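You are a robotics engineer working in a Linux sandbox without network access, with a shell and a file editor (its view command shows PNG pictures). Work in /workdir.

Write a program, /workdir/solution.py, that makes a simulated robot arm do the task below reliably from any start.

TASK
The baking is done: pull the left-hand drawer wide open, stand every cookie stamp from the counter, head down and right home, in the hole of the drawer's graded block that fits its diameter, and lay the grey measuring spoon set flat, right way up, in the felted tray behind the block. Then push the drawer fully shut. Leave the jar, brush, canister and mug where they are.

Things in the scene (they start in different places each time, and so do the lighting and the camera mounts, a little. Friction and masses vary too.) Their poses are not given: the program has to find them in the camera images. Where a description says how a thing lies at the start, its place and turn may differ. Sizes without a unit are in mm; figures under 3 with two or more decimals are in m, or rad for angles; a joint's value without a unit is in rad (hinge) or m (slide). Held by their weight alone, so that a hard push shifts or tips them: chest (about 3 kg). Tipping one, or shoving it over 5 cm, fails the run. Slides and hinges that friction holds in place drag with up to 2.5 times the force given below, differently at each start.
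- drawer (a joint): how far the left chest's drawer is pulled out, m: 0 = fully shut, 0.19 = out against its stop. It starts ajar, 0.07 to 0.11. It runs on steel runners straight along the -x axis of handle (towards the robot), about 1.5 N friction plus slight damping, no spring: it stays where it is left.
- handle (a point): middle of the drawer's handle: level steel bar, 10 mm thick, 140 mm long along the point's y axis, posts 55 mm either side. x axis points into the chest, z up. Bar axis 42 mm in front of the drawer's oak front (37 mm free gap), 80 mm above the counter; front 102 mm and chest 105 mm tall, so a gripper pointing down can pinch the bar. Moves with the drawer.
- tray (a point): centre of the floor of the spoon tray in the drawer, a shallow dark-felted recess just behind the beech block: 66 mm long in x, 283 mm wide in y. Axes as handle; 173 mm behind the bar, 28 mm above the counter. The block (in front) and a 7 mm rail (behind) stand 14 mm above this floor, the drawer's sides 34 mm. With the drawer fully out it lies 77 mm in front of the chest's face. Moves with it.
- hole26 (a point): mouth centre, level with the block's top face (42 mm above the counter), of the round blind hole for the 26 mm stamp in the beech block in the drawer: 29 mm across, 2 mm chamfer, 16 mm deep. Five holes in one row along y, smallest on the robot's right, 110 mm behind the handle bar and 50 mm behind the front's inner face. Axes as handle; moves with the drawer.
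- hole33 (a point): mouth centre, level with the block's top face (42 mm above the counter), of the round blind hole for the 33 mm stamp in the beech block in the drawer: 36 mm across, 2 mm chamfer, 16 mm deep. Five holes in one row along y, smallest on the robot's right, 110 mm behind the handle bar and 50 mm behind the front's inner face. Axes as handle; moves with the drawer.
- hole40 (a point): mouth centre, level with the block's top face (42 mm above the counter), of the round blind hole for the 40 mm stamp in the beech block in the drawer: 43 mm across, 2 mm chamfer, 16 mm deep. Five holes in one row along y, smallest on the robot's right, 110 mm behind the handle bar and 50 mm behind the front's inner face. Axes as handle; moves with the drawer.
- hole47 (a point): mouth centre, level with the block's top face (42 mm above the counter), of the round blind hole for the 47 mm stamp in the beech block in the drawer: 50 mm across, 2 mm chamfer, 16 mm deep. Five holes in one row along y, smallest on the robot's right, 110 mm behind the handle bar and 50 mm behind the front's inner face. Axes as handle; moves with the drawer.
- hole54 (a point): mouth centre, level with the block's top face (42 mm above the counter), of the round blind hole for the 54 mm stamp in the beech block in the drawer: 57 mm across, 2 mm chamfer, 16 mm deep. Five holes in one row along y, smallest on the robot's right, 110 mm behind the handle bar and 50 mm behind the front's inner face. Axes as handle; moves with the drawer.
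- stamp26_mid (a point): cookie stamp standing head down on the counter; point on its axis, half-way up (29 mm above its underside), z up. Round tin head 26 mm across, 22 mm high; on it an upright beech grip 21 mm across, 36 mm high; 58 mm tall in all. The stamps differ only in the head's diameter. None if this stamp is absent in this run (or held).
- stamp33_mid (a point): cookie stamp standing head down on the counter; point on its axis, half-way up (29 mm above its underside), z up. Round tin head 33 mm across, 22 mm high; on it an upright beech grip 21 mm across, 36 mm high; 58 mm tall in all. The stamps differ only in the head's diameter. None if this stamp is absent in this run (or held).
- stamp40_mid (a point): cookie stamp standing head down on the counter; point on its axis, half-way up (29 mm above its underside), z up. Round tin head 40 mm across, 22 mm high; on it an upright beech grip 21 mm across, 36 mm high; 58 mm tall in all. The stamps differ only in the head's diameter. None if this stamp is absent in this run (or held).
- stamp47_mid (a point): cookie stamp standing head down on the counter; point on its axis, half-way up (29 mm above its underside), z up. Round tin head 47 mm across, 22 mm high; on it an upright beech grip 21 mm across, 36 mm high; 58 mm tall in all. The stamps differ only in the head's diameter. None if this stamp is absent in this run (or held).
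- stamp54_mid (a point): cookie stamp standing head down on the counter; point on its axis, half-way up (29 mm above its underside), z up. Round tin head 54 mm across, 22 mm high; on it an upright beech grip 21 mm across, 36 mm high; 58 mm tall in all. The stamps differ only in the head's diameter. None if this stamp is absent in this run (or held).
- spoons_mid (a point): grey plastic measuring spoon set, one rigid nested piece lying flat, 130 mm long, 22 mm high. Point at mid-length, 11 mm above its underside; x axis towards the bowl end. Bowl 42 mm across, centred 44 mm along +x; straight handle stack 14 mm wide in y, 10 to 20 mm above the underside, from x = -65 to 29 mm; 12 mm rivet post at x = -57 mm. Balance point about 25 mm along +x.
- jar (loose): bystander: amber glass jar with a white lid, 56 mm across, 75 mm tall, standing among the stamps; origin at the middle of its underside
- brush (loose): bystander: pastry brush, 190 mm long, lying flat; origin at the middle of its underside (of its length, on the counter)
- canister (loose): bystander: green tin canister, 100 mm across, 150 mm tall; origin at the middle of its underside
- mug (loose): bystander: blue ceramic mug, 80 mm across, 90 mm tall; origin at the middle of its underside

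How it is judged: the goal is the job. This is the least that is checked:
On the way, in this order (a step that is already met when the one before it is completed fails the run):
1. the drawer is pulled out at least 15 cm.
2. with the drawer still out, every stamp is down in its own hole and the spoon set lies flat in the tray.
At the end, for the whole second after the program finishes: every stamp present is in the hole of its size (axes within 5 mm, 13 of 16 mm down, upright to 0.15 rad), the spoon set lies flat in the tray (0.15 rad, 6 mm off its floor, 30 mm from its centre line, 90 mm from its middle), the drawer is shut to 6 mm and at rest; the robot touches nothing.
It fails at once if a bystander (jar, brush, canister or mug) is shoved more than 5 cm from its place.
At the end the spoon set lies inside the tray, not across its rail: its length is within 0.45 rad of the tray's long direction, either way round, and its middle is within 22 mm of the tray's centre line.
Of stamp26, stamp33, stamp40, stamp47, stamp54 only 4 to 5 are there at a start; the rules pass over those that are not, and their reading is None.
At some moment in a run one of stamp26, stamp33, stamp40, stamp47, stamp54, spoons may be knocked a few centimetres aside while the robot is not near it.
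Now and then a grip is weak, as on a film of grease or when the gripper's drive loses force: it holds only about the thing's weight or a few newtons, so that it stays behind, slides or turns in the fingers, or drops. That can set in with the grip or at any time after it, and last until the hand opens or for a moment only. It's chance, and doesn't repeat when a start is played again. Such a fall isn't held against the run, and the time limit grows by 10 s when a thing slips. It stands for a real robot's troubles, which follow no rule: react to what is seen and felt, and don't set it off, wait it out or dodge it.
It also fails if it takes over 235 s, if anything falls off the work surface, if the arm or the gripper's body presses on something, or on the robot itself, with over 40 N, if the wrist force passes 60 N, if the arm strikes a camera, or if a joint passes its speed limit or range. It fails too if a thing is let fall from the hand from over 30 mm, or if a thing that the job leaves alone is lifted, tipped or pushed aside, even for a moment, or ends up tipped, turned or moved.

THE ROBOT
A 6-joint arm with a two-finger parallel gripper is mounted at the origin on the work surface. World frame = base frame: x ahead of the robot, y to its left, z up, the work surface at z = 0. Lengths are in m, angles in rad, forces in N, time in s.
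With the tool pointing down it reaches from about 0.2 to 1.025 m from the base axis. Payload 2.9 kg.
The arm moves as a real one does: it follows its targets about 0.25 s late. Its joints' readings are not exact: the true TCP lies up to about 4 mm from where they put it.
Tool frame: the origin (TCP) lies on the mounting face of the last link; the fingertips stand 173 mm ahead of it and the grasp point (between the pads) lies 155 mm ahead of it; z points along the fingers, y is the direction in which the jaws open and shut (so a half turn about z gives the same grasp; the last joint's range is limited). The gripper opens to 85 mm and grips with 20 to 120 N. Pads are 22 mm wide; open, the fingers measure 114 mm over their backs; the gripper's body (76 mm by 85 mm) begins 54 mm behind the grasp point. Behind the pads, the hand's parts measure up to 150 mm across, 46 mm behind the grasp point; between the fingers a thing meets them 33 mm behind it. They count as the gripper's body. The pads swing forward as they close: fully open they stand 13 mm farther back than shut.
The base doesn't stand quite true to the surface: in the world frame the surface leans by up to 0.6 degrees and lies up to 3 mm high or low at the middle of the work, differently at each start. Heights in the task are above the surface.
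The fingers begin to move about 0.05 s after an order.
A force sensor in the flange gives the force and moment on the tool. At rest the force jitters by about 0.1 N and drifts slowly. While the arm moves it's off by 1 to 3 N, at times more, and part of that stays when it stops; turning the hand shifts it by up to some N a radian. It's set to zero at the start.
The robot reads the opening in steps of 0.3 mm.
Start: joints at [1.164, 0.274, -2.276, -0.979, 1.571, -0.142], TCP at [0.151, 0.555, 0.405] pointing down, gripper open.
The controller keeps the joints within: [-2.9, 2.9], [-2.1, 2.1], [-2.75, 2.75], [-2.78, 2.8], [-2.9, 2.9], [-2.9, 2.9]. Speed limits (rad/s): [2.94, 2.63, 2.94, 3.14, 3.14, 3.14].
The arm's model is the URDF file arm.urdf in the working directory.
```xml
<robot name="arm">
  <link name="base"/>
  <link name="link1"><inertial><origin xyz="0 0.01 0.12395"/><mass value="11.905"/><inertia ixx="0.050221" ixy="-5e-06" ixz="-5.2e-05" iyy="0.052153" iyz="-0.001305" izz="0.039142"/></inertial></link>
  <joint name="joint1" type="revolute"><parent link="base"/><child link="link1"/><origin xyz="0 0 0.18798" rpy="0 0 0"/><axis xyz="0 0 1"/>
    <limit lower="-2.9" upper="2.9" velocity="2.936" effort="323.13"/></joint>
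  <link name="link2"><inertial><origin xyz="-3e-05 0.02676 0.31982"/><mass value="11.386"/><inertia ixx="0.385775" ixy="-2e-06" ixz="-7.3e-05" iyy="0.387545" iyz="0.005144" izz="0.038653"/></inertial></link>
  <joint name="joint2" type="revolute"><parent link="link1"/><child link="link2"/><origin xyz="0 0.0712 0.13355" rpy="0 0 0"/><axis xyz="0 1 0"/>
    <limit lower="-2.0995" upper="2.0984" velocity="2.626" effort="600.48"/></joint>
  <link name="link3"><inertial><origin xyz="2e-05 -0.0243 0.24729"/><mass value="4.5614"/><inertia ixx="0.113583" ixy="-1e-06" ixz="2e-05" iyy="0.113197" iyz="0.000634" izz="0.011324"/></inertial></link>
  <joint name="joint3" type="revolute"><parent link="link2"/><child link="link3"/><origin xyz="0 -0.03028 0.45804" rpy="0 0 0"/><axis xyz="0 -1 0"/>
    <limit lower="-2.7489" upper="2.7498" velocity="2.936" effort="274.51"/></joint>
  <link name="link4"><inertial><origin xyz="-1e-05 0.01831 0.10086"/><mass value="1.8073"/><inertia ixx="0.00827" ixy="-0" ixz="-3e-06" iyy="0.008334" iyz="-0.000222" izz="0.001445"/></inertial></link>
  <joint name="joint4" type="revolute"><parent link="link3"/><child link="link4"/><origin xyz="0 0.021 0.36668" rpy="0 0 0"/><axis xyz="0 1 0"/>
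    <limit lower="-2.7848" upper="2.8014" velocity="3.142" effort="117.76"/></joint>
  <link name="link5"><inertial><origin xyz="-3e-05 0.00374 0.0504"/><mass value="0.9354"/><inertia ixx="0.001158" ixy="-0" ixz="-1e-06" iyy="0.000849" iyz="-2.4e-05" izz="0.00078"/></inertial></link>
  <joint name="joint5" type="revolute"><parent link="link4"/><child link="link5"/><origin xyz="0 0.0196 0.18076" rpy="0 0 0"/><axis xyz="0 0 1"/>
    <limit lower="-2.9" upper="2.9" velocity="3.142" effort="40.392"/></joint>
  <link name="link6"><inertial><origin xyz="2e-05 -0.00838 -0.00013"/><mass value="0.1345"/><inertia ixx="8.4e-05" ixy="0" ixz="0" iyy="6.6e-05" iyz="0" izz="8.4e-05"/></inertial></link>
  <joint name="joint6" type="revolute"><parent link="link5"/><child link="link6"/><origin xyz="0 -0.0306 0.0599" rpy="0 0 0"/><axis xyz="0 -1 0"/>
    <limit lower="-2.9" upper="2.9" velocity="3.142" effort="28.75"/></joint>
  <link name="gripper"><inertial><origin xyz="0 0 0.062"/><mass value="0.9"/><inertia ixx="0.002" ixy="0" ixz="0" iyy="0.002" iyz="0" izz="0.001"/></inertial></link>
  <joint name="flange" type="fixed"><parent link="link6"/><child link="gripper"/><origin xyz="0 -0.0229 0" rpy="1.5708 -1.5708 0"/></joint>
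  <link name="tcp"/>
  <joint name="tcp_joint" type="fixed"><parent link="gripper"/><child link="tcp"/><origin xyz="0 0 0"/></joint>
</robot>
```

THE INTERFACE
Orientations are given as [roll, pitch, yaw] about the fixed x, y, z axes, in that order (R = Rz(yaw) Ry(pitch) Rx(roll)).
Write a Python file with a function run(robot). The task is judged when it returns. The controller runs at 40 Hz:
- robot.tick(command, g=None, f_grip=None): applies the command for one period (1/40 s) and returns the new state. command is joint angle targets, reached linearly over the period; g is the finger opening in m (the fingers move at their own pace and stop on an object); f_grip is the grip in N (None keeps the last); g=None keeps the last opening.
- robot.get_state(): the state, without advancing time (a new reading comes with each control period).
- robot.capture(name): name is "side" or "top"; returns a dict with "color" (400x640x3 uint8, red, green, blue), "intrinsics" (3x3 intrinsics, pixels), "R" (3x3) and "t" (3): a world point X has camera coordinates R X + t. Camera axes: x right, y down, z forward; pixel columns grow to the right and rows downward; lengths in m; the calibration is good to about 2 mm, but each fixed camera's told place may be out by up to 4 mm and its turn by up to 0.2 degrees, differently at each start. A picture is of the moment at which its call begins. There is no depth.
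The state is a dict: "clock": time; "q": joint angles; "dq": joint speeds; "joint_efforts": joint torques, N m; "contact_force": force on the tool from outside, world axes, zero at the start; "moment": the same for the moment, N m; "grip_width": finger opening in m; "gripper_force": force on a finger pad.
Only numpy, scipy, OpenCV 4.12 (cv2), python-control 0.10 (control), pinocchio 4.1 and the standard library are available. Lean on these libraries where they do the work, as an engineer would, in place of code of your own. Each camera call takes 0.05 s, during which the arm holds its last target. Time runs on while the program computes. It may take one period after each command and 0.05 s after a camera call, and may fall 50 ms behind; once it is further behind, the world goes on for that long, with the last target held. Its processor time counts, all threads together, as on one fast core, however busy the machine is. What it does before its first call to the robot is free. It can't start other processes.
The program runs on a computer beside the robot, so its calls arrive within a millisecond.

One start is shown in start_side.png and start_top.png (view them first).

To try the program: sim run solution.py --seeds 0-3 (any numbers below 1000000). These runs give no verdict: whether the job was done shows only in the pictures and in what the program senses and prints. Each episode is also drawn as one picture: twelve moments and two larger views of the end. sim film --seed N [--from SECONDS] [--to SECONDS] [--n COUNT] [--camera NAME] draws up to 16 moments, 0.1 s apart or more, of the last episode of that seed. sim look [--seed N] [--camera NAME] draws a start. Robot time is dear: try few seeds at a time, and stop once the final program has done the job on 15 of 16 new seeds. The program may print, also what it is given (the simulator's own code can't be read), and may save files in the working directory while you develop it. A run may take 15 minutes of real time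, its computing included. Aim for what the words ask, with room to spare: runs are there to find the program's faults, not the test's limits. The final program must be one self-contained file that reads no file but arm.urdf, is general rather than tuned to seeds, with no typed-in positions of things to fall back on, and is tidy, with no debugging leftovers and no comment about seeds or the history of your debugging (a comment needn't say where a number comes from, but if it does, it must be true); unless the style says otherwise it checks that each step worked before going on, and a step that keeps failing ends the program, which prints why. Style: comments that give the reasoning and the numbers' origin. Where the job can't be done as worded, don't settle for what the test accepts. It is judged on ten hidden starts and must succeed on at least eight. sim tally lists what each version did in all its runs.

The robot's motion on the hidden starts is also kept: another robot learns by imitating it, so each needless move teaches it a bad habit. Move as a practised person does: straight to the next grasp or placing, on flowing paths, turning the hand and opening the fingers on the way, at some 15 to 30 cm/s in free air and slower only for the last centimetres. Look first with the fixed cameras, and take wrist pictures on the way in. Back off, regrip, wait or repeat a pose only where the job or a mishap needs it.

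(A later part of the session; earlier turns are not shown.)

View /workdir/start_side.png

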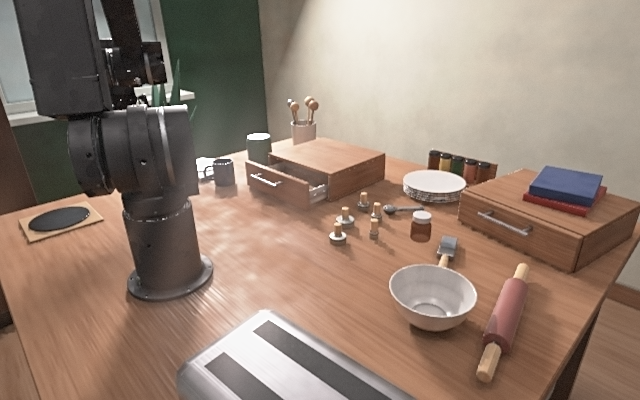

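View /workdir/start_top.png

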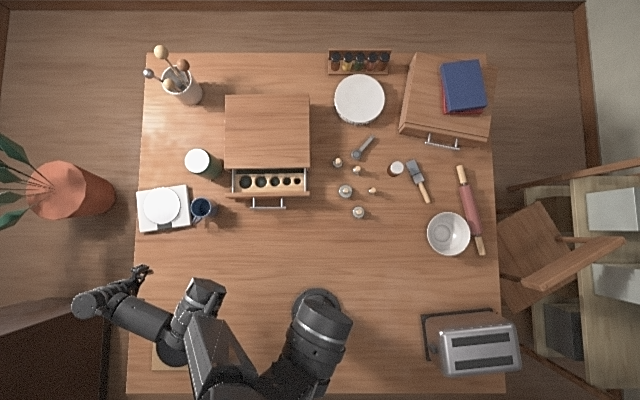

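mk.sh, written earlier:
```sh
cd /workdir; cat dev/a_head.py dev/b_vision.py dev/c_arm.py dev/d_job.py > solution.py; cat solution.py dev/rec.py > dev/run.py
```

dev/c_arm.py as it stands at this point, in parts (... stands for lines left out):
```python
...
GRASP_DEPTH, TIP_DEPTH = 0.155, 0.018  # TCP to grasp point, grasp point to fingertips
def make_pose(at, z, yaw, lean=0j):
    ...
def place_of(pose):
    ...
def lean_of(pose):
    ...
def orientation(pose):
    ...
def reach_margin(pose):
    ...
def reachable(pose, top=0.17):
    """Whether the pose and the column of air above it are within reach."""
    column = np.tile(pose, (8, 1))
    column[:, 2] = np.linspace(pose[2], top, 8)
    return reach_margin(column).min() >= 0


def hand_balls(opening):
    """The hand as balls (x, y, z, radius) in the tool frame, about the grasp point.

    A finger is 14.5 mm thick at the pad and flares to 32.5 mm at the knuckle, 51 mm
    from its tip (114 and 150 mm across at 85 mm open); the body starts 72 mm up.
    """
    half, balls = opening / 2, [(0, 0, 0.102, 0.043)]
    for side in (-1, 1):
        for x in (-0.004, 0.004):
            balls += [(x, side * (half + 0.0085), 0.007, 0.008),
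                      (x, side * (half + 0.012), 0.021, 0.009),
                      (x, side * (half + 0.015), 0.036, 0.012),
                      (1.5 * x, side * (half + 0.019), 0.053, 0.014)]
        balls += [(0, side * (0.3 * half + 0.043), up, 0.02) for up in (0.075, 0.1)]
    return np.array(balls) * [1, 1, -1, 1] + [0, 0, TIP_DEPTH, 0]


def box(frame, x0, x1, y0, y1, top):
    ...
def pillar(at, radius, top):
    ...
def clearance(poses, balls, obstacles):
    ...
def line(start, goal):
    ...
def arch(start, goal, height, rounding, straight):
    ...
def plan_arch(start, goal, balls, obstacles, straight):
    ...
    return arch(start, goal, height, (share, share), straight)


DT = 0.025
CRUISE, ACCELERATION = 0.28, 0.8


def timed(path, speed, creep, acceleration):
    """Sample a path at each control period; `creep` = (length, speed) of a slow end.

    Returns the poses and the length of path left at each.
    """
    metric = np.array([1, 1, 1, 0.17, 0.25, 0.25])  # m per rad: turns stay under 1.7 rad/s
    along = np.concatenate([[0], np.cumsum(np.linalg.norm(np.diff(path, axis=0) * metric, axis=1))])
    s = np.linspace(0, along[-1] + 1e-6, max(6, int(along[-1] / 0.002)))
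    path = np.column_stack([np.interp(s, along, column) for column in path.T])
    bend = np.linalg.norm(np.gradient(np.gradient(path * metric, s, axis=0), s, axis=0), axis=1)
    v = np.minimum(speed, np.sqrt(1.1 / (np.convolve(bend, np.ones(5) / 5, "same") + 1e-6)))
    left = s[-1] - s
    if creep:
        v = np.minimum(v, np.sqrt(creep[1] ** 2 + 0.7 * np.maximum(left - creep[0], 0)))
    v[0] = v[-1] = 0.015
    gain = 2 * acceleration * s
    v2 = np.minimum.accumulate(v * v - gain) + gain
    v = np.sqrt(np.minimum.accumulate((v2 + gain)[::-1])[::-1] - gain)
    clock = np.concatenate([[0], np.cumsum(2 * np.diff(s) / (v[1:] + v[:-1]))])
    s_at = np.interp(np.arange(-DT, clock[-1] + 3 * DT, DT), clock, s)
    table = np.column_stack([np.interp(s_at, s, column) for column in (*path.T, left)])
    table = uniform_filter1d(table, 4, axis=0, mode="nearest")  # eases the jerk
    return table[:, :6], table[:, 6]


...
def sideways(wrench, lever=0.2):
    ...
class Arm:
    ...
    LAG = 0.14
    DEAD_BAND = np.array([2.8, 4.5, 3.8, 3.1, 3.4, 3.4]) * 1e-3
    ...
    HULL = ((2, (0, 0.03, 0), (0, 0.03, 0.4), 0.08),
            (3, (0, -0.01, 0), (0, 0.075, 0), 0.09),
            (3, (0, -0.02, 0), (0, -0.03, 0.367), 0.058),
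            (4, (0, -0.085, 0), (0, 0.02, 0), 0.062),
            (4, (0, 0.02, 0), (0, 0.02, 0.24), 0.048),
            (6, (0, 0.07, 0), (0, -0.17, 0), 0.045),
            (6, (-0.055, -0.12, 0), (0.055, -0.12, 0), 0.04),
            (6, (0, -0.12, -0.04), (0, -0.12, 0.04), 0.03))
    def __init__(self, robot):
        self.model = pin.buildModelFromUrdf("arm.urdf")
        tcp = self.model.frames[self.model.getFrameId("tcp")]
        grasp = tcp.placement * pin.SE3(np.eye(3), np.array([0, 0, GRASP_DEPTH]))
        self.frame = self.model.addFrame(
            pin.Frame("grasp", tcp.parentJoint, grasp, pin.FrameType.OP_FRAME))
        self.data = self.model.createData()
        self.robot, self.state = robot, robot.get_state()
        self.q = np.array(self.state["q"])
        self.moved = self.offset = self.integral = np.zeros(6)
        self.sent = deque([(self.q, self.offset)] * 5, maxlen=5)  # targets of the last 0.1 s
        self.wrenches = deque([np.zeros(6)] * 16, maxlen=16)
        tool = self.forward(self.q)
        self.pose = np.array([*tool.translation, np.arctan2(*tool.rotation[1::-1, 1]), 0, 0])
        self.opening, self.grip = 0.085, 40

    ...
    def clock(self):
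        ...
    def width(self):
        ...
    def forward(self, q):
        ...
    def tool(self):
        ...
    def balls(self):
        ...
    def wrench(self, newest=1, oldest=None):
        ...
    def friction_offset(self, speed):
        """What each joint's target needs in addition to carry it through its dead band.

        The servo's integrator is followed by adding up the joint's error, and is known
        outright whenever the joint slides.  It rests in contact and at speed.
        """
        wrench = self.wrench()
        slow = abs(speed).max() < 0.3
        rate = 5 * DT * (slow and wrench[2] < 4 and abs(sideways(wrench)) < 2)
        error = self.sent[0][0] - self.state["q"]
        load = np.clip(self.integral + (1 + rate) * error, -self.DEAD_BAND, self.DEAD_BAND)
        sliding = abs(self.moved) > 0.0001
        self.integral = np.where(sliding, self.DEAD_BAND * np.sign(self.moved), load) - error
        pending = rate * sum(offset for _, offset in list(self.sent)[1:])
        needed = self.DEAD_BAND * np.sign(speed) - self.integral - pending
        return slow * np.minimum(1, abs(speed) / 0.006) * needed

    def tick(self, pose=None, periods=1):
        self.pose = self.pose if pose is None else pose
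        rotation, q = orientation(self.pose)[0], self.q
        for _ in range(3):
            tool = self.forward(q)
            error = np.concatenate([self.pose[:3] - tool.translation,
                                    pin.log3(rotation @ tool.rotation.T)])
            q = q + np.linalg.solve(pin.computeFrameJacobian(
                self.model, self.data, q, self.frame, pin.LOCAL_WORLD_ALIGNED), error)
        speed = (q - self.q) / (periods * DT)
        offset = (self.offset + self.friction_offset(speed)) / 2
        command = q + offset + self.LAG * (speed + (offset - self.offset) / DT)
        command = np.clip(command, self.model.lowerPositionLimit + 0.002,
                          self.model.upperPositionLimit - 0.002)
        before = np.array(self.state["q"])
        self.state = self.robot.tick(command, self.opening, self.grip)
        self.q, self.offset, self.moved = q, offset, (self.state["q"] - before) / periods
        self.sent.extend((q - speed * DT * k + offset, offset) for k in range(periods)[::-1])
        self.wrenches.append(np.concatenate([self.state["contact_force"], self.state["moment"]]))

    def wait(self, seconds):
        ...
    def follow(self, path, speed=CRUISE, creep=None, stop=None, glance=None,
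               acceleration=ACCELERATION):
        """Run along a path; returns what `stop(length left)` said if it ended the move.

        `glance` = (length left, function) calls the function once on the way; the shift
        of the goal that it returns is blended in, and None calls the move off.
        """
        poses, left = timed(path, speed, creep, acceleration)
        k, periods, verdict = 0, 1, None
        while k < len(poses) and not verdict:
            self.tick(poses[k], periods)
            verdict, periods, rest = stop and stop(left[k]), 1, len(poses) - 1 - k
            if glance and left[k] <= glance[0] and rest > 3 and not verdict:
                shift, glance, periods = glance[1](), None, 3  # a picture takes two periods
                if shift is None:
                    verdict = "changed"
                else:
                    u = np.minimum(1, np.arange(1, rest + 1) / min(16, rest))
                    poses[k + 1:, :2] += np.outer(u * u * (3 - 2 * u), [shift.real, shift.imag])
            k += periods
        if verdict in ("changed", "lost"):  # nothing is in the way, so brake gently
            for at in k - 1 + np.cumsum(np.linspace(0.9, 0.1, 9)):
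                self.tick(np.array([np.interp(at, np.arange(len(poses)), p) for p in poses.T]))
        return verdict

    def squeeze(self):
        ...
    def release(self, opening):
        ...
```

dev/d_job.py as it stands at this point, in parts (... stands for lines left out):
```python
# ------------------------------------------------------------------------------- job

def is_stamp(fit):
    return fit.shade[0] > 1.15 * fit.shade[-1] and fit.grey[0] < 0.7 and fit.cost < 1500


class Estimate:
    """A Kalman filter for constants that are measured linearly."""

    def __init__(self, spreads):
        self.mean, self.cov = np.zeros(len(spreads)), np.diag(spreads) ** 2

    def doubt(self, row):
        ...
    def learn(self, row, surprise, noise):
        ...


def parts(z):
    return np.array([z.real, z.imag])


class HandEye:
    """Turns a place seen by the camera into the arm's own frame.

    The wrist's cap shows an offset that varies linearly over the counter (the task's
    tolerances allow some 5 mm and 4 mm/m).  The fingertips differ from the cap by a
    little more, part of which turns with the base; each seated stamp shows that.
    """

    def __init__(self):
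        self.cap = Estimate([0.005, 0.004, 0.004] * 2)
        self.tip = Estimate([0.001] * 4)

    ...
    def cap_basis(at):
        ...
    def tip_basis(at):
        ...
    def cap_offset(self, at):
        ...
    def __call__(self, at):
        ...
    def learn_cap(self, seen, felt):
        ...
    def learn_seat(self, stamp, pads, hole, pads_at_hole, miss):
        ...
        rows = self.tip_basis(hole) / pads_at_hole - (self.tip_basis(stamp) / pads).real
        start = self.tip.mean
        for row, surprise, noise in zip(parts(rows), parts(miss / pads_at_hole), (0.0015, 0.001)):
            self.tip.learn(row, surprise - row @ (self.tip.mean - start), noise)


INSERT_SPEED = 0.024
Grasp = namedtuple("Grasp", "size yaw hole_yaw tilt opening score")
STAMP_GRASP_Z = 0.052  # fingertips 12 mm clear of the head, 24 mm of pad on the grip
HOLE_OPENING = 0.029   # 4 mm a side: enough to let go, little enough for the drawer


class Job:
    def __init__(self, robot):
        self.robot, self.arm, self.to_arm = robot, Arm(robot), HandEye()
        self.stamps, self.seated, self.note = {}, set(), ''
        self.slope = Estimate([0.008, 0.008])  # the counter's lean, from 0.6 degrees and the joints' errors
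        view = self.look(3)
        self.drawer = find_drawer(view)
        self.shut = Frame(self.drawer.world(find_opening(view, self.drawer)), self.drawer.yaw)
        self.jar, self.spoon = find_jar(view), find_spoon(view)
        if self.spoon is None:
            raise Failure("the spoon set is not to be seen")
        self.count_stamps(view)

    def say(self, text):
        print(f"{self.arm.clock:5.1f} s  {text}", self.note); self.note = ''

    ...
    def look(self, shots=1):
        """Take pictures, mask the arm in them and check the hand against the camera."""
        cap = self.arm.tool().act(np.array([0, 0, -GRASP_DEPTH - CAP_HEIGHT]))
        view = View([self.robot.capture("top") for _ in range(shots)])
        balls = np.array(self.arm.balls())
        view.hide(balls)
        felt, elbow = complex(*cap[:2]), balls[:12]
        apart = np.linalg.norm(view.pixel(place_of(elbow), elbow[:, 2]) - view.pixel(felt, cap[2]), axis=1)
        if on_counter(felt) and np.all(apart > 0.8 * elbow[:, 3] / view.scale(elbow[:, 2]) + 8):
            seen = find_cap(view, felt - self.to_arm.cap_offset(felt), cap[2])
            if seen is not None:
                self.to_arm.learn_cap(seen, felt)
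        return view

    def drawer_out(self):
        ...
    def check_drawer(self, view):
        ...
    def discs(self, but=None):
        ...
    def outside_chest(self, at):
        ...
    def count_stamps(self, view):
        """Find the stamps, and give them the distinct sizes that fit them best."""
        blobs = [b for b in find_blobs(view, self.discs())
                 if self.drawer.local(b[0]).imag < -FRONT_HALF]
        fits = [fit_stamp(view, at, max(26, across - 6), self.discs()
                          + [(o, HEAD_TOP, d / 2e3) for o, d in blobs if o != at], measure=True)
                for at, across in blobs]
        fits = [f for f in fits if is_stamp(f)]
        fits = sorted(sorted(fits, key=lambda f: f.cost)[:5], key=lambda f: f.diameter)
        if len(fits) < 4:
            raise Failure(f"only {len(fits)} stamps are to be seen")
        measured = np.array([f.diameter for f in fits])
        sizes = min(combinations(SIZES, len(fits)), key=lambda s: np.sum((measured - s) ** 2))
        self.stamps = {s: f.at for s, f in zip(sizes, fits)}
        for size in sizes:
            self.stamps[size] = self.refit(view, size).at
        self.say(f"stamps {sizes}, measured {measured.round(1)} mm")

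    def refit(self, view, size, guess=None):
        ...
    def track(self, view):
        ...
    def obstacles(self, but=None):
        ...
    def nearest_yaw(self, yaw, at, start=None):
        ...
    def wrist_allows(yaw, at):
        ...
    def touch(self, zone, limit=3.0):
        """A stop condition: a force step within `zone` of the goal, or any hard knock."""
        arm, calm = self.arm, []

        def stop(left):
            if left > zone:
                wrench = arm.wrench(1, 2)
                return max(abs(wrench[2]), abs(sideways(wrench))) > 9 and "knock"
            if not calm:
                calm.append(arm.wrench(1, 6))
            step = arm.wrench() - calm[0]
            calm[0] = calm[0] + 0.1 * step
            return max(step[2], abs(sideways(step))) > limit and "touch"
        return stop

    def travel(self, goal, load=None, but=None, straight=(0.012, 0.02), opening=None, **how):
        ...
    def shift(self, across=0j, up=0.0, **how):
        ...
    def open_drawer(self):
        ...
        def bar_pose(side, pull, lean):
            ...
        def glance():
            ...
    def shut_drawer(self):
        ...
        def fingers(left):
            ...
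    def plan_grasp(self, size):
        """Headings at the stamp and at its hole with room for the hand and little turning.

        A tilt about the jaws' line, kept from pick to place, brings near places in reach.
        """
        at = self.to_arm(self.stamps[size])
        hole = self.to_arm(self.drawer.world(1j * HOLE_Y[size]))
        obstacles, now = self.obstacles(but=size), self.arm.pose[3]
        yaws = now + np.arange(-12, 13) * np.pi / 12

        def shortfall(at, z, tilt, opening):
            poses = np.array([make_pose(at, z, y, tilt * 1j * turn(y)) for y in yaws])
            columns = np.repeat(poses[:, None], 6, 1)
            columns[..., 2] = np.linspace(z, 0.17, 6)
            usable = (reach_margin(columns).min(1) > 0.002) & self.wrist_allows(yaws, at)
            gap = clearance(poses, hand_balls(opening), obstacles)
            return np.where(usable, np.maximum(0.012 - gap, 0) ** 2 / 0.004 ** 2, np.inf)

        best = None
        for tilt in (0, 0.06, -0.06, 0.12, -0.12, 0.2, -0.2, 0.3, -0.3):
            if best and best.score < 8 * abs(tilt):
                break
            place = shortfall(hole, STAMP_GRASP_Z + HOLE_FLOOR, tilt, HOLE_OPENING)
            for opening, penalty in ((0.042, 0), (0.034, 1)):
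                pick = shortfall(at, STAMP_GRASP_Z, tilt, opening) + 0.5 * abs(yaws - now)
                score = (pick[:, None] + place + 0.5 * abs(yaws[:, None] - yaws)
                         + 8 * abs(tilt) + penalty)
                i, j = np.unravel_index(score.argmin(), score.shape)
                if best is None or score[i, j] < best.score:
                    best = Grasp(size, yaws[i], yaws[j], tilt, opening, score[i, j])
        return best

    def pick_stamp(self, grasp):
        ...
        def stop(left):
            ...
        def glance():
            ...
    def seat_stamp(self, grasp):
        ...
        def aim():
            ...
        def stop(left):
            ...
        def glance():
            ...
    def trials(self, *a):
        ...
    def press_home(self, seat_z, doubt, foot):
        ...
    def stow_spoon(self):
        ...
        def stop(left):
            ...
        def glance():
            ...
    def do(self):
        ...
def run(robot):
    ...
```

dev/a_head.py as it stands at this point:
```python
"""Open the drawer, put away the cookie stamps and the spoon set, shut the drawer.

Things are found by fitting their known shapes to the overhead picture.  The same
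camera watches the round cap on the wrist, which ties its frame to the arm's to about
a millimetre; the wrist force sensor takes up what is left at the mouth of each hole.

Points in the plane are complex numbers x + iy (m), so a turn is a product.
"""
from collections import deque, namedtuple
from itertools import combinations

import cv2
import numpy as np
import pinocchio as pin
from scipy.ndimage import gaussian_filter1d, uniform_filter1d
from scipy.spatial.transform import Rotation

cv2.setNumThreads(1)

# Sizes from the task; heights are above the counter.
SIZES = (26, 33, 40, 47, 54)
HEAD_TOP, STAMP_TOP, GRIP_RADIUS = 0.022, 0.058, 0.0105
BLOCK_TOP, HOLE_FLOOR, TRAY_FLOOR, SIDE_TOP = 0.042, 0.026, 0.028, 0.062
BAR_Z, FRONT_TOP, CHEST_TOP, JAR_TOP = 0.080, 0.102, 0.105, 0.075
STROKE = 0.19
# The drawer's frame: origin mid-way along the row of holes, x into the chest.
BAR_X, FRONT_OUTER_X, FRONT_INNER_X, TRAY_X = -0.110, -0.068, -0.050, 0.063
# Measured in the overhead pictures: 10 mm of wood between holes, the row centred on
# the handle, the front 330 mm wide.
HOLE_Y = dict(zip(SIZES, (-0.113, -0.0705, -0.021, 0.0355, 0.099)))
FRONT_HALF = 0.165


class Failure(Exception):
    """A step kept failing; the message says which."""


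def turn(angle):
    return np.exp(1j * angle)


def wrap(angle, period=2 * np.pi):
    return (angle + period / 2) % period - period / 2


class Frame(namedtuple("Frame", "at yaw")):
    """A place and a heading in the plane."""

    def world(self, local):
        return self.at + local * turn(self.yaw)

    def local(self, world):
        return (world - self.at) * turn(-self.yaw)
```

```bash
cd /workdir; python3 - <<'E'
s=open('dev/c_arm.py').read()
a=s.index('        """What each joint\'s target'); b=s.index("    def tick(self")
s=s[:a]+'''        """What each joint's target needs in addition to carry it through its dead band.

        That is the dead band less the servo's integrator, which is predicted while a
        joint is driven and observed while it is not.  It rests in contact and at speed.
        """
        wrench, band = self.wrench(), self.DEAD_BAND
        slow = abs(speed).max() < 0.3
        rate = 5 * DT * (slow and wrench[2] < 4 and abs(sideways(wrench)) < 2)
        error = self.sent[0] - self.state["q"]
        load = np.clip(self.observed + (1 + rate) * error, -band, band)
        self.observed = np.where(abs(self.moved) > 1e-4, band * np.sign(self.moved), load) - error
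        driven = np.minimum(1, abs(speed) / 0.006)
        needed = driven * (band * np.sign(speed) - self.integral)
        self.integral = (self.integral + (rate * self.offset if slow else 0.2 * needed)
                         + 0.25 * (1 - driven) * (self.observed - self.integral))
        return needed

'''+s[b:]
s=s.replace("self.moved = self.offset = self.integral = np.zeros(6)","self.moved = self.offset = self.integral = self.observed = np.zeros(6)").replace("deque([(self.q, self.offset)] * 5","deque([self.q] * 5").replace("self.sent.extend((q - speed * DT * k + offset, offset) for","self.sent.extend(q - speed * DT * k + offset for")
s=s.replace('if verdict in ("changed", "lost"):','if verdict in ("changed", "lost", "weak"):')
s=s.replace("    half, balls = opening / 2, [(0, 0, 0.102, 0.043)]","    half, balls = opening / 2, [(0, 0, up, 0.043) for up in (0.102, 0.15, 0.2, 0.26)]")
s=s.replace("the body starts 72 mm up.","the body starts 72 mm up\n    and the wrist is about as thick.")
open('dev/c_arm.py','w').write(s)
E
cat > dev/d_job.py <<'E'
# ----------------------------------------------------------------------- calibration

def parts(z):
    return np.array([z.real, z.imag])


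class Estimate:
    """A Kalman filter for constants that are measured linearly."""

    def __init__(self, spreads):
        self.mean, self.cov = np.zeros(len(spreads)), np.diag(spreads) ** 2

    def doubt(self, row):
        return np.sqrt(row @ self.cov @ row)

    def learn(self, row, surprise, noise):
        """A surprise of more than 3 sigma is likelier a mishap, and counts for less."""
        variance = self.doubt(row) ** 2 + noise ** 2
        gain = self.cov @ row / variance / max(1, surprise ** 2 / (9 * variance)) ** 2
        self.mean = self.mean + gain * surprise
        self.cov = self.cov - np.outer(gain, row @ self.cov)


class HandEye:
    """Turns a place seen by the camera into the arm's own frame.

    The wrist's cap shows an offset that varies linearly over the counter (the task's
    tolerances allow some 5 mm and 4 mm/m).  The fingertips differ from the cap by a
    little more, part of which turns with the base; each seated stamp shows that.
    """

    def __init__(self):
        self.cap = Estimate([0.005, 0.004, 0.004] * 2)
        self.tip = Estimate([0.001] * 4)

    @staticmethod
    def cap_basis(at):
        return np.outer([1, 1j], [1, at.real - 0.5, at.imag]).ravel()

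    @staticmethod
    def tip_basis(at):
        return np.outer([1, 1j], [1, at / abs(at)]).ravel()

    def cap_offset(self, at):
        return self.cap_basis(at) @ self.cap.mean

    def __call__(self, at):
        return at + self.cap_offset(at) + self.tip_basis(at) @ self.tip.mean

    def learn_cap(self, seen, felt):
        surprises = parts(felt - seen - self.cap_offset(seen))
        for row, surprise in zip(parts(self.cap_basis(seen)), surprises):
            self.cap.learn(row, surprise, 0.001)

    def learn_seat(self, stamp, pads, hole, pads_at_hole, miss):
        """`miss` is where the hand ended less where it aimed.  `pads` point along the
        pads, in which direction the error at the stamp was carried to the hole."""
        rows = self.tip_basis(hole) / pads_at_hole - (self.tip_basis(stamp) / pads).real
        start = self.tip.mean
        for row, surprise, noise in zip(parts(rows), parts(miss / pads_at_hole), (0.0015, 0.001)):
            self.tip.learn(row, surprise - row @ (self.tip.mean - start), noise)


# ----------------------------------------------------------------------------- scene

def is_stamp(fit):
    """An upright stamp has a bright grip that is not white, and fits its model."""
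    return fit.shade[0] > 1.15 * fit.shade[-1] and fit.grey[0] < 0.7 and fit.cost < 1500


class Scene:
    """Where things are, in the camera's frame."""

    def __init__(self, view):
        self.drawer = find_drawer(view)
        self.shut = Frame(self.drawer.world(find_opening(view, self.drawer)), self.drawer.yaw)
        self.jar, self.spoon = find_jar(view), find_spoon(view)
        if self.spoon is None:
            raise Failure("the spoon set is not to be seen")
        self.standing = {}  # size: place, of the stamps upright on the counter
        self.missing = {}   # size or "spoon": where it was last known to be
        self.seated = set()
        self.count_stamps(view)

    @property
    def drawn(self):
        return -self.shut.local(self.drawer.at).real

    def hole(self, size):
        return self.drawer.world(1j * HOLE_Y[size])

    def beside_chest(self, at):
        p = self.drawer.local(at)
        return p.real < BAR_X - 0.02 or abs(p.imag) > FRONT_HALF + 0.005

    def discs(self):
        """The discs (centre, height, radius) that the jar and the spoon set cover."""
        discs = [(self.jar, JAR_TOP, 0.028)]
        if self.spoon:
            discs += [(self.spoon.world(x), 0.018, 0.007) for x in np.arange(-0.06, 0.03, 0.01)]
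            discs += [(self.spoon.world(0.044), 0.018, 0.021)]
        return discs

    def count_stamps(self, view):
        """Find the stamps, and give them the distinct sizes that fit them best."""
        blobs = [b for b in find_blobs(view, self.discs())
                 if self.drawer.local(b[0]).imag < -FRONT_HALF]
        fits = [fit_stamp(view, at, max(26, across - 6), self.discs()
                          + [(o, HEAD_TOP, d / 2e3) for o, d in blobs if o != at], measure=True)
                for at, across in blobs]
        fits = sorted(filter(is_stamp, fits), key=lambda f: f.cost)[:len(SIZES)]
        if len(fits) < 4:
            raise Failure(f"only {len(fits)} stamps are to be seen")
        fits.sort(key=lambda f: f.diameter)
        self.measured = np.array([f.diameter for f in fits])
        sizes = min(combinations(SIZES, len(fits)), key=lambda s: np.sum((self.measured - s) ** 2))
        self.standing = {s: f.at for s, f in zip(sizes, fits)}
        self.standing = {s: self.refit(view, s, at).at for s, at in self.standing.items()}

    def refit(self, view, size, guess):
        others = [(at, HEAD_TOP, s / 2e3) for s, at in self.standing.items() if s != size]
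        return fit_stamp(view, guess, size, self.discs() + others)

    def update(self, view):
        """Follow up whatever is in sight; returns the things that have moved."""
        self.drawer = track_drawer(view, self.drawer) or self.drawer
        moved = set()
        if self.spoon and view.sees(self.spoon.at, 0.07):
            was, self.spoon = self.spoon, fit_spoon(view, self.spoon) or find_spoon(view)
            if self.spoon is None:
                self.missing["spoon"] = was.at
            if not self.spoon or abs(self.spoon.world(0.06) - was.world(0.06)) > 0.004:
                moved.add("spoon")
        for size, at in list(self.standing.items()):
            if not view.sees(at, 0.032):
                continue
            fit = self.refit(view, size, at)
            if not is_stamp(fit):
                others = [o for s, o in self.standing.items() if s != size]
                fits = [self.refit(view, size, b) for b, _ in find_blobs(view, self.discs())
                        if abs(b - at) < 0.1 and self.beside_chest(b)
                        and all(abs(b - o) > 0.02 for o in others)]
                fit = min(filter(is_stamp, fits), key=lambda f: f.cost, default=None)
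            if fit is None:
                self.missing[size] = self.standing.pop(size)
                moved.add(size)
            elif abs(fit.at - at) > 0.004:
                self.standing[size] = fit.at
                moved.add(size)
            else:  # the light changes as the arm moves, so views are averaged
                self.standing[size] = at + 0.25 * (fit.at - at)
        return moved

    def obstacles(self, but=None):
        """Upright prisms for everything that the hand could meet."""
        drawer = self.drawer
        things = [box(self.shut, FRONT_INNER_X, 0.3, -0.17, 0.17, CHEST_TOP),
                  box(drawer, FRONT_OUTER_X, FRONT_INNER_X, -FRONT_HALF, FRONT_HALF, FRONT_TOP),
                  box(drawer, BAR_X - 0.005, BAR_X + 0.005, -0.07, 0.07, BAR_Z + 0.005),
                  box(drawer, FRONT_INNER_X, 0.2, -0.155, -0.1415, SIDE_TOP),
                  box(drawer, FRONT_INNER_X, 0.2, 0.1415, 0.155, SIDE_TOP),
                  box(drawer, FRONT_INNER_X, TRAY_X - 0.033, -0.15, 0.15, BLOCK_TOP),
                  pillar(self.jar, 0.028, JAR_TOP)]
        stamps = [(s, at, 0) for s, at in self.standing.items() if s != but]
        for size, at, base in stamps + [(s, self.hole(s), HOLE_FLOOR) for s in self.seated]:
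            things += [pillar(at, size / 2e3, base + HEAD_TOP),
                       pillar(at, GRIP_RADIUS, base + STAMP_TOP)]
        if self.spoon and but != "spoon":
            things.append(box(self.spoon, -0.065, 0.065, -0.021, 0.021, 0.022))
        return things


# ------------------------------------------------------------------------------- job

STAMP_GRASP_Z = 0.052  # fingertips 12 mm clear of the head, 24 mm of pad on the grip
HOLE_OPENING = 0.029   # 4 mm a side: enough to let go, little enough for the drawer
SPOON_HOLD = 0.006     # as near the balance point as the pads can be, 6 mm off the bowl
INSERT_SPEED = 0.024   # the arm stops within 3 mm from this
Grasp = namedtuple("Grasp", "yaw hole_yaw tilt opening score")


def pads(yaw):
    """Unit vector along the pads' width."""
    return 1j * turn(yaw)


def wrist_allows(yaw, at):
    """The last joint stands at about bearing - yaw - 1.75 rad, and ends at 2.9 rad."""
    return abs(np.angle(at) - yaw - 1.75) < 2.5


class Job:
    def __init__(self, robot):
        self.robot, self.arm, self.to_arm = robot, Arm(robot), HandEye()
        self.slope = Estimate([0.008, 0.008])  # of the counter: 0.6 degrees and joint errors
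        self.tries = Counter()
        self.scene = Scene(self.look(3))
        self.say(f"stamps {sorted(self.scene.standing)}, measured {self.scene.measured.round(1)}")

    def say(self, text):
        print(f"{self.arm.clock:5.1f} s  {text}")

    def attempt(self, step, limit=5):
        self.tries[step] += 1
        if self.tries[step] > limit:
            raise Failure(f"{limit} tries were not enough to {step}")

    def look(self, shots=1):
        """Take pictures, mask the arm in them and check the hand against the camera."""
        cap = self.arm.tool().act(np.array([0, 0, -GRASP_DEPTH - CAP_HEIGHT]))
        view = View([self.robot.capture("top") for _ in range(shots)])
        balls, felt = self.arm.balls(), complex(*cap[:2])
        view.hide(balls[balls[:, 2] > cap[2] + 0.1])
        if on_counter(felt) and view.sees(felt, 0.02, cap[2]) and abs(lean_of(self.arm.pose)) < 0.25:
            seen = find_cap(view, felt - self.to_arm.cap_offset(felt), cap[2])
            if seen is not None:
                self.to_arm.learn_cap(seen, felt)
        view.hide(balls)
        return view

    def survey(self):
        moved = self.scene.update(self.look())
        if moved:
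            self.say(f"moved: {', '.join(map(str, moved))}")
        return moved

    # ---- moving

    def obstacles(self, but=None):
        return [(self.to_arm(at), *rest) for at, *rest in self.scene.obstacles(but)]

    def nearest_yaw(self, yaw, at):
        """Of a grasp and its half turn, the one that needs less turning."""
        options = [y for y in yaw + np.pi * np.arange(-3, 4) if wrist_allows(y, at)]
        return min(options, key=lambda y: abs(y - self.arm.pose[3]))

    def guard(self, zone=0.0, limit=3.0):
        """A stop condition: a force step within `zone` of the goal, or any hard knock."""
        arm, start, calm = self.arm, self.arm.clock, []

        def stop(left):
            if left >= zone:
                wrench = arm.wrench(1, 2)
                hard = max(abs(wrench[2]), abs(sideways(wrench))) > 9
                return hard and arm.clock > start + 0.35 and "knock"
            if not calm:
                calm.append(arm.wrench(1, 6))
            step = arm.wrench() - calm[0]
            calm[0] = calm[0] + 0.1 * step
            return max(step[2], abs(sideways(step))) > limit and "touch"
        return stop

    def shift(self, across=0j, up=0.0, **how):
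        pose = self.arm.pose
        return self.arm.follow(line(pose, pose + make_pose(across, up, 0)), **how)

    def reach(self, goal, opening, guard, but=None, **how):
        """Go to a pose with an empty hand, setting the fingers once they are clear."""
        arm, start = self.arm, self.arm.pose

        def stop(left):
            if np.linalg.norm((arm.pose - start)[:3]) > 0.035 or left < 0.05:
                arm.opening = opening
            return guard(left)

        balls = hand_balls(max(opening, arm.width))
        path = plan_arch(start, goal, balls, self.obstacles(but), (0.028, 0.028))
        return arm.follow(path, stop=stop, **how)

    def carry(self, goal, load, guard, **how):
        """Take a held thing, given as balls in the world, to a pose."""
        arm, start, held = self.arm, self.arm.pose, self.arm.width
        tool = arm.tool()
        balls = np.vstack([hand_balls(held), [(*tool.actInv(b[:3]), b[3]) for b in load]])

        def stop(left):
            if arm.width < held - 0.006:
                return "lost"
            if arm.state["gripper_force"] < arm.grip / 2 and arm.pose[2] < start[2] + 0.02 and left > 0.1:
                return "weak"
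            return guard(left)

        path = plan_arch(start, goal, balls, self.obstacles(), (0.022, 0.035))
        verdict = arm.follow(path, stop=stop, **how)
        if verdict == "weak":  # barely off the counter, so set it back and take hold anew
            self.say("the grip has gone weak")
            self.attempt("get a firm grip")
            if arm.width < held - 0.003:
                return "lost"
            arm.follow(line(arm.pose, start), 0.06, (0.01, 0.03), self.guard(1, 5))
            arm.release(held + 0.014)
            arm.follow(line(arm.pose, start))
            arm.squeeze()
            return self.carry(goal, load, guard, **how) if abs(arm.width - held) < 0.003 else "lost"
        return verdict

    def watch(self, thing, aim):
        """A glance for `follow`: one more look at a thing on the way to it."""
        first = aim()

        def glance():
            return None if thing in self.survey() else aim() - first
        return 0.2, glance

    def close_on(self, width):
        """Grip, looking round while the fingers close; whether `width` is between them."""
        arm = self.arm
        arm.opening = 0
        arm.tick()
        view = self.look()
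        self.scene.drawer = track_drawer(view, self.scene.drawer) or self.scene.drawer
        arm.squeeze()
        return abs(arm.width + 0.0013 - width) < 0.003  # the pads give by 1.3 mm

    # ---- the drawer

    def open_drawer(self):
        """Draw the drawer out to just short of its stop, the jaws loosely round the bar.

        A hard pinch would lift the light chest, since the counter is not quite level.
        Near the base the hand must lean about the bar; beyond 0.22 rad its knuckle
        would meet the drawer's front.
        """
        arm, scene = self.arm, self.scene
        drawer, axis = scene.drawer, turn(scene.drawer.yaw)
        yaw = self.nearest_yaw(drawer.yaw, drawer.at)

        def on_bar(side, pull, lean):  # fingertips 11 mm below the bar's axis
            at = self.to_arm(drawer.world(complex(BAR_X - pull, side)))
            return make_pose(at + 0.007 * lean * axis, BAR_Z + TIP_DEPTH - 0.011, yaw, lean * axis)

        grips = ([(0, lean) for lean in np.arange(0, 0.13, 0.03)]
                 + [(0.03, lean) for lean in np.arange(0.12, 0.225, 0.025)])
        side, pull, lean = next((side, pull, lean)
                                for pull in np.arange(STROKE - 0.004 - scene.drawn, -1, -0.005)
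                                for side, lean in grips if reachable(on_bar(side, pull, lean)))
        first_lean = 0 if reachable(on_bar(side, 0, 0)) else lean / 2
        goal = on_bar(side, 0, first_lean)

        def glance():
            self.look()
            return place_of(on_bar(side, 0, first_lean) - goal)

        if self.reach(goal, 0.028, self.guard(0.03, 5), creep=(0.012, 0.06), glance=(0.11, glance)):
            self.shift(0j, 0.04)
            return
        arm.opening = 0.0115
        arm.wait(0.1)
        self.look()
        arm.follow(line(arm.pose, on_bar(side, pull + 0.001, lean)), 0.15, (0.006, 0.03),
                   lambda left: abs(sideways(arm.wrench(1, 2))) > 10 and left < pull - 0.01,
                   acceleration=0.25)
        bar = place_of(arm.pose) - self.to_arm(drawer.at) + drawer.at
        scene.drawer = Frame(drawer.world(drawer.local(bar).real - BAR_X), drawer.yaw)
        arm.release(0.018)
        self.say(f"drawer drawn out {scene.drawn * 1e3:.0f} mm")

    def slide_front(self, distance, glance=None):
        """Slide the drawer in (or out, if negative) with closed fingers on its front's rim.

        Returns what stopped the fingers, and how far short of `distance` the drawer is.
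        """
        arm, drawer = self.arm, self.scene.drawer
        axis, way = turn(drawer.yaw), np.sign(distance)
        face = self.to_arm(drawer.world(FRONT_OUTER_X if way > 0 else FRONT_INNER_X))
        at = face - way * 0.018 * axis  # the 22 mm pads go midway between front and bar
        yaw = self.nearest_yaw(drawer.yaw + np.pi / 2, at)
        start, end = (next(p for lean in np.arange(0, 0.6, 0.02) for p in
                           [make_pose(at + d * axis, FRONT_TOP + 0.002, yaw, lean * axis)]
                           if reachable(p)) for d in (0, distance + way * 0.007))
        hit = self.reach(start, 0, self.guard(0.02, 5), creep=(0.01, 0.08))
        if not hit and glance:
            hit = glance()
        if not hit:
            hit = arm.follow(line(start, end), 0.17, (0.018, 0.02), self.guard(0.015, 4),
                             acceleration=0.25)
        short = abs((complex(*arm.tool().translation[:2]) - place_of(end)) / axis)
        arm.follow(line(arm.pose, arm.pose + make_pose(-way * 0.004 * axis, 0, 0))[::39].tolist()
                   + [arm.pose + make_pose(-way * 0.008 * axis, 0.045, 0)])
        return hit, short

    def shut_drawer(self):
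        hit, short = self.slide_front(self.scene.drawn + 0.008)
        self.say(f"shut: {hit} {short * 1e3 - 8:.1f}")

    # ---- the stamps

    def plan_grasp(self, size):
        """Headings at the stamp and at its hole with room for the hand and little turning.

        A tilt about the jaws' line, kept from pick to place, brings near places in reach.
        """
        at, hole = self.to_arm(self.scene.standing[size]), self.to_arm(self.scene.hole(size))
        obstacles, now = self.obstacles(but=size), self.arm.pose[3]
        yaws = now + np.arange(-12, 13) * np.pi / 12

        def cramping(at, z, tilt, opening, room):
            poses = np.array([make_pose(at, z, yaw, tilt * pads(yaw)) for yaw in yaws])
            usable = reachable(poses) & wrist_allows(yaws, at)
            lack = np.maximum(room - clearance(poses, hand_balls(opening), obstacles), 0)
            return np.where(usable, (lack / 0.004) ** 2, np.inf)

        best = Grasp(0, 0, 0, 0, np.inf)
        for tilt in (0, 0.06, -0.06, 0.12, -0.12, 0.2, -0.2, 0.3, -0.3):
            if best.score < 8 * abs(tilt):
                break
            place = cramping(hole, STAMP_GRASP_Z + HOLE_FLOOR, tilt, HOLE_OPENING, 0.009)
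            for opening, penalty in ((0.042, 0), (0.034, 1)):
                pick = cramping(at, STAMP_GRASP_Z, tilt, opening, 0.013) + 0.5 * abs(yaws - now)
                score = (pick[:, None] + place + 0.6 * abs(yaws[:, None] - yaws)
                         + 8 * abs(tilt) + penalty)
                i, j = np.unravel_index(score.argmin(), score.shape)
                if score[i, j] < best.score:
                    best = Grasp(yaws[i], yaws[j], tilt, opening, score[i, j])
        return best

    def stow_stamp(self, size, grasp):
        arm, scene = self.arm, self.scene
        self.attempt(f"seat the {size} mm stamp", 6)

        def stamp():
            return self.to_arm(scene.standing[size])

        goal = make_pose(stamp(), STAMP_GRASP_Z, grasp.yaw, grasp.tilt * pads(grasp.yaw))
        hit = self.reach(goal, grasp.opening, self.guard(0.04, 4), size, creep=(0.006, 0.04),
                         glance=self.watch(size, stamp))
        if hit == "changed":
            return
        if hit or not self.close_on(2 * GRIP_RADIUS):
            self.say(f"the {size} mm stamp was not where it was seen ({hit})")
            arm.release(grasp.opening)
            scene.missing[size] = scene.standing.pop(size)
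            return

        tool, seen = arm.tool(), scene.standing.pop(size)
        hand = complex(*tool.translation[:2])

        def along_pads():  # the jaws centre the stamp between them, but not along the pads
            return ((self.to_arm(seen) - hand) / pads(grasp.yaw)).real

        def aim():
            return self.to_arm(scene.hole(size)) - along_pads() * pads(grasp.hole_yaw)

        first, foot = aim(), hand + along_pads() * pads(grasp.yaw)
        step = parts(first - hand)
        seat_z = tool.translation[2] + HOLE_FLOOR + step @ self.slope.mean
        doubt = self.slope.doubt(step)
        slow = BLOCK_TOP - HOLE_FLOOR + 0.007 + doubt  # time to settle above the mouth
        guard = self.guard()

        def glance():
            self.look()
            return aim() - first

        hit = self.carry(make_pose(first, seat_z, grasp.hole_yaw, grasp.tilt * pads(grasp.hole_yaw)),
                         stamp_balls(size, foot), lambda left: "there" if left < slow else guard(left),
                         creep=(slow, INSERT_SPEED), glance=(0.13, glance))
        z = hit == "there" and self.press_home(seat_z, doubt, tool.actInv(np.array([*parts(foot), 0])))
        if z:
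            miss = complex(*arm.tool().translation[:2]) - aim()
            self.slope.learn(step, z - seat_z, 0.001)
            self.to_arm.learn_seat(seen, pads(grasp.yaw), first, pads(grasp.hole_yaw), miss)
            arm.release(HOLE_OPENING)
            scene.seated.add(size)
            self.say(f"{size} mm stamp seated, {miss * 1e3:.1f} {(z - seat_z) * 1e3:.1f} pressed {self.pressed} {np.round(grasp, 2)}")
        else:
            self.say(f"{size} mm stamp not seated ({hit})")
            scene.missing[size] = place_of(arm.pose)

    def press_home(self, seat_z, doubt, foot):
        """Lower the held stamp into its hole; the hand's height once it is home, or None.

        Inside the bore the hand gives way to sideways force.  If the head bears on the
        rim it is slid towards the hole, and failing that lifted and tried where the hole
        most likely is.  `foot` is the middle of its underside in the tool's frame.
        """
        arm = self.arm
        spots = place_of(arm.pose) + grid(-0.012, 0.0121, -0.012, 0.0121, 0.0005)
        belief = (1 + (abs(spots - place_of(arm.pose)) / 0.004) ** 2) ** -2.5
        calm, first_touch, inside = arm.wrench(1, 6), None, False
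        lever = arm.tool().rotation @ (foot + [0, 0, GRASP_DEPTH])
        self.pressed = 0
        for _ in range(5):
            visited, towards = [], 0j
            while len(visited) < 28:
                x, y, z = arm.tool().translation
                wrench = arm.wrench() - calm
                side = sideways(wrench)
                if arm.width < 0.012 or z < seat_z - 0.008 - 2 * doubt:
                    return None
                if wrench[2] > 1.5 or abs(side) > 0.4:
                    first_touch = first_touch or z
                else:
                    calm = calm + 0.1 * wrench
                if wrench[2] <= 3:
                    give = min(0.004 * max(0, abs(side) - 0.2), 0.008)
                    velocity = make_pose(give * turn(np.angle(side)), -INSERT_SPEED, 0)
                elif inside or z < seat_z + 0.005 or z < first_touch - 0.011:
                    return z
                else:  # the moment about the foot tells which side of the head bears
                    visited.append(complex(x, y))
                    self.pressed += 1
                    wrench[3:] -= np.cross(lever, wrench[:3])
                    towards -= sideways(wrench)
                    speed = 0.008 * (2 < len(visited) < 22)
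                    velocity = make_pose(speed * turn(np.angle(towards)), 0, 0)
                arm.tick(arm.pose + DT * velocity)
            belief *= np.exp(1.5 * np.cos(np.angle(spots - visited[-1]) - np.angle(towards)))
            belief *= 1 - 0.9 * np.exp(-(abs(spots[..., None] - visited).min(2) / 0.0022) ** 4)
            target = spots.flat[np.argmax(blur(belief, 3))]
            self.say(f"  blocked {(z - seat_z) * 1e3:.1f} first {(first_touch - seat_z) * 1e3:.1f} at {(visited[-1] - spots[24, 24]) * 1e3:.1f} towards {towards:.1f} next {(target - spots[24, 24]) * 1e3:.1f}")
            self.shift(0j, max(first_touch + 0.003, z + 0.005) - arm.pose[2])
            self.shift(target - place_of(arm.pose), speed=0.02)
            for _ in range(6):  # a wall beside the lifted head means it was in the hole
                arm.tick()
                inside |= abs(sideways(arm.wrench() - calm)) > 1.5 and abs(target - spots.mean()) < 0.007
        return None

    # ---- the spoon set

    def stow_spoon(self):
        arm, scene = self.arm, self.scene
        self.attempt("lay the spoon set in the tray")

        def handle():
            return self.to_arm(scene.spoon.world(SPOON_HOLD))

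        yaw = self.nearest_yaw(scene.spoon.yaw + np.pi / 2, handle())
        hit = self.reach(make_pose(handle(), TIP_DEPTH + 0.006, yaw), 0.036, self.guard(0.03),
                         "spoon", creep=(0.012, 0.035), glance=self.watch("spoon", handle))
        if hit == "changed":
            return
        if hit == "touch":
            self.shift(0j, 0.005)
        spoon, scene.spoon = scene.spoon, None
        scene.missing["spoon"] = spoon.at
        if hit == "knock" or not self.close_on(0.014):
            arm.release(0.036)
            return
        hand = arm.tool().translation
        tray = self.to_arm(scene.drawer.world(TRAY_X))
        tray_yaw = self.nearest_yaw(scene.drawer.yaw, tray)
        floor_z = hand[2] + TRAY_FLOOR + (parts(tray) - hand[:2]) @ self.slope.mean
        load = np.array([(*parts(self.to_arm(spoon.world(x))), 0.016, 0.02) for x in np.linspace(-0.05, 0.045, 5)])
        hit = self.carry(make_pose(tray + SPOON_HOLD * turn(spoon.yaw + tray_yaw - yaw), floor_z - 0.008, tray_yaw),
                         load, self.guard(0.022), creep=(0.015, INSERT_SPEED))
        self.say(f"spoon {hit} {(arm.tool().translation[2] - floor_z) * 1e3:.1f}")
        if hit == "touch":
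            arm.release(0.026)
            del scene.missing["spoon"]
        else:
            scene.missing["spoon"] = place_of(arm.pose)

    def search(self, thing):
        self.say(f"search {thing}")
        self.arm.wait(0.5)
        for side in (0.5 + 0.33j, 0.5 - 0.33j)[::1 if self.arm.pose[1] < 0 else -1]:
            self.reach(make_pose(side, 0.2, self.nearest_yaw(self.arm.pose[3], side)), 0.03, self.guard())
            self.arm.wait(0.2)
            self.survey()
        del self.scene.missing[thing]

    def do(self):
        scene = self.scene
        self.open_drawer()
        while scene.standing or scene.spoon or scene.missing:
            self.survey()
            if scene.missing:
                self.search(next(iter(scene.missing)))
            elif scene.standing:
                size = max(scene.standing)
                self.stow_stamp(size, self.plan_grasp(size))
            else:
                self.stow_spoon()
        self.shut_drawer()


def stamp_balls(size, foot):
    """The lower rim of an upright stamp's head, as balls."""
    rim = foot + (size / 2e3 - 0.004) * turn(np.arange(10) * np.pi / 5)
    return np.array([(p.real, p.imag, 0.004, 0.004) for p in rim])


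def run(robot):
    try:
        Job(robot).do()
    except Failure as failure:
        print("Stopped:", failure)
E
python3 - <<'E'
s=open('/workdir/dev/c_arm.py').read()
a=s.index('    column = np.tile(pose'); b=s.index("def hand_balls")
s=s[:a]+'''    column = np.repeat(pose[..., None, :], 8, -2)
    column[..., 2] = np.linspace(pose[..., 2], top, 8, axis=-1)
    return reach_margin(column).min(-1) >= 0


'''+s[b:]
s=s.replace("timed(path, speed, creep, acceleration)\n        k","timed(np.array(path), speed, creep, acceleration)\n        k")
open('/workdir/dev/c_arm.py','w').write(s)
E
sed -i 's/import deque, namedtuple/import Counter, deque, namedtuple/' dev/a_head.py
cat > dev/drop.py <<'E'

# development only: let go part-way through chosen carries
_carry=Job.carry
def _c(self,goal,load,guard,**how):
    arm=self.arm; start=place_of(arm.pose); span=abs(place_of(goal)-start)
    frac=_DROPS.pop(0) if _DROPS and span>.05 and not getattr(self,'fetching',0) else None
    def g(left):
        if frac is not None and abs(place_of(arm.pose)-start)>frac*span and arm.opening==0 and not g.done:
            arm.opening=.024; g.done=arm.clock; print('   (dropped at',np.round(arm.pose[:3],3),')')
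        if g.done and arm.clock>g.done+.25: arm.opening=0
        return guard(left)
    g.done=0
    return _carry(self,goal,load,g,**how)
Job.carry=_c
E
sh dev/mk.sh; (cat dev/run.py dev/drop.py; echo "_DROPS=[.2,.85,.4,.7,.97,.5]; Job.shut_drawer=lambda s:0") > dev/run2.py; sim run dev/run2.py --seeds 6,7
```

```text
seed 6: ran (79.07 s, 0.19 s of it while the program computed)
  peaks (forces smoothed over 0.04 s; joint_speed as a share of its limit): {'wrist_N': 8.29, 'joint_speed': 0.48}
  printed:
      0.0 s  stamps [26, 33, 40, 47, 54], measured [26.1 34.  39.5 47.2 54.9]
      4.5 s  drawer drawn out 186 mm
       (dropped at [ 0.467 -0.256  0.139] )
     10.0 s  54 mm stamp not seated (lost)
     10.0 s  search 54
     17.1 s  moved: 26
       (dropped at [0.466 0.149 0.126] )
     21.7 s  47 mm stamp not seated (lost)
     21.7 s  moved: 26
     21.7 s  search 47
       (dropped at [0.544 0.037 0.172] )
     33.4 s  40 mm stamp not seated (lost)
     33.4 s  search 40
       (dropped at [0.445 0.01  0.142] )
     46.1 s  33 mm stamp not seated (lost)
     46.1 s  search 33
       (dropped at [0.443 0.09  0.125] )
     58.5 s  26 mm stamp not seated (there)
     58.5 s  search 26
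       (dropped at [0.588 0.013 0.155] )
     70.9 s  spoon lost 96.3
     70.9 s  search spoon
    rec 984838
seed 7: ran (64.83 s, 0.21 s of it while the program computed)
  peaks (forces smoothed over 0.04 s; joint_speed as a share of its limit): {'wrist_N': 4.56, 'joint_speed': 0.4}
  printed:
      0.0 s  stamps [26, 33, 40, 47, 54], measured [22.9 35.3 41.8 48.7 56.9]
      4.5 s  drawer drawn out 187 mm
       (dropped at [ 0.537 -0.189  0.143] )
      9.9 s  54 mm stamp not seated (lost)
      9.9 s  moved: 26
      9.9 s  search 54
     16.3 s  search 26
       (dropped at [0.481 0.204 0.165] )
     29.1 s  47 mm stamp not seated (lost)
     29.1 s  moved: 40, 33
     29.1 s  search 47
     36.5 s  search 33
     44.0 s  search 40
       (dropped at [0.603 0.079 0.154] )
     56.4 s  spoon lost 86.0
     56.4 s  search spoon
    rec 485261
seed 6 drawn, picture: /workdir/pics/film_37_6.png
seed 7 drawn, picture: /workdir/pics/film_37_7.png
2 run
```

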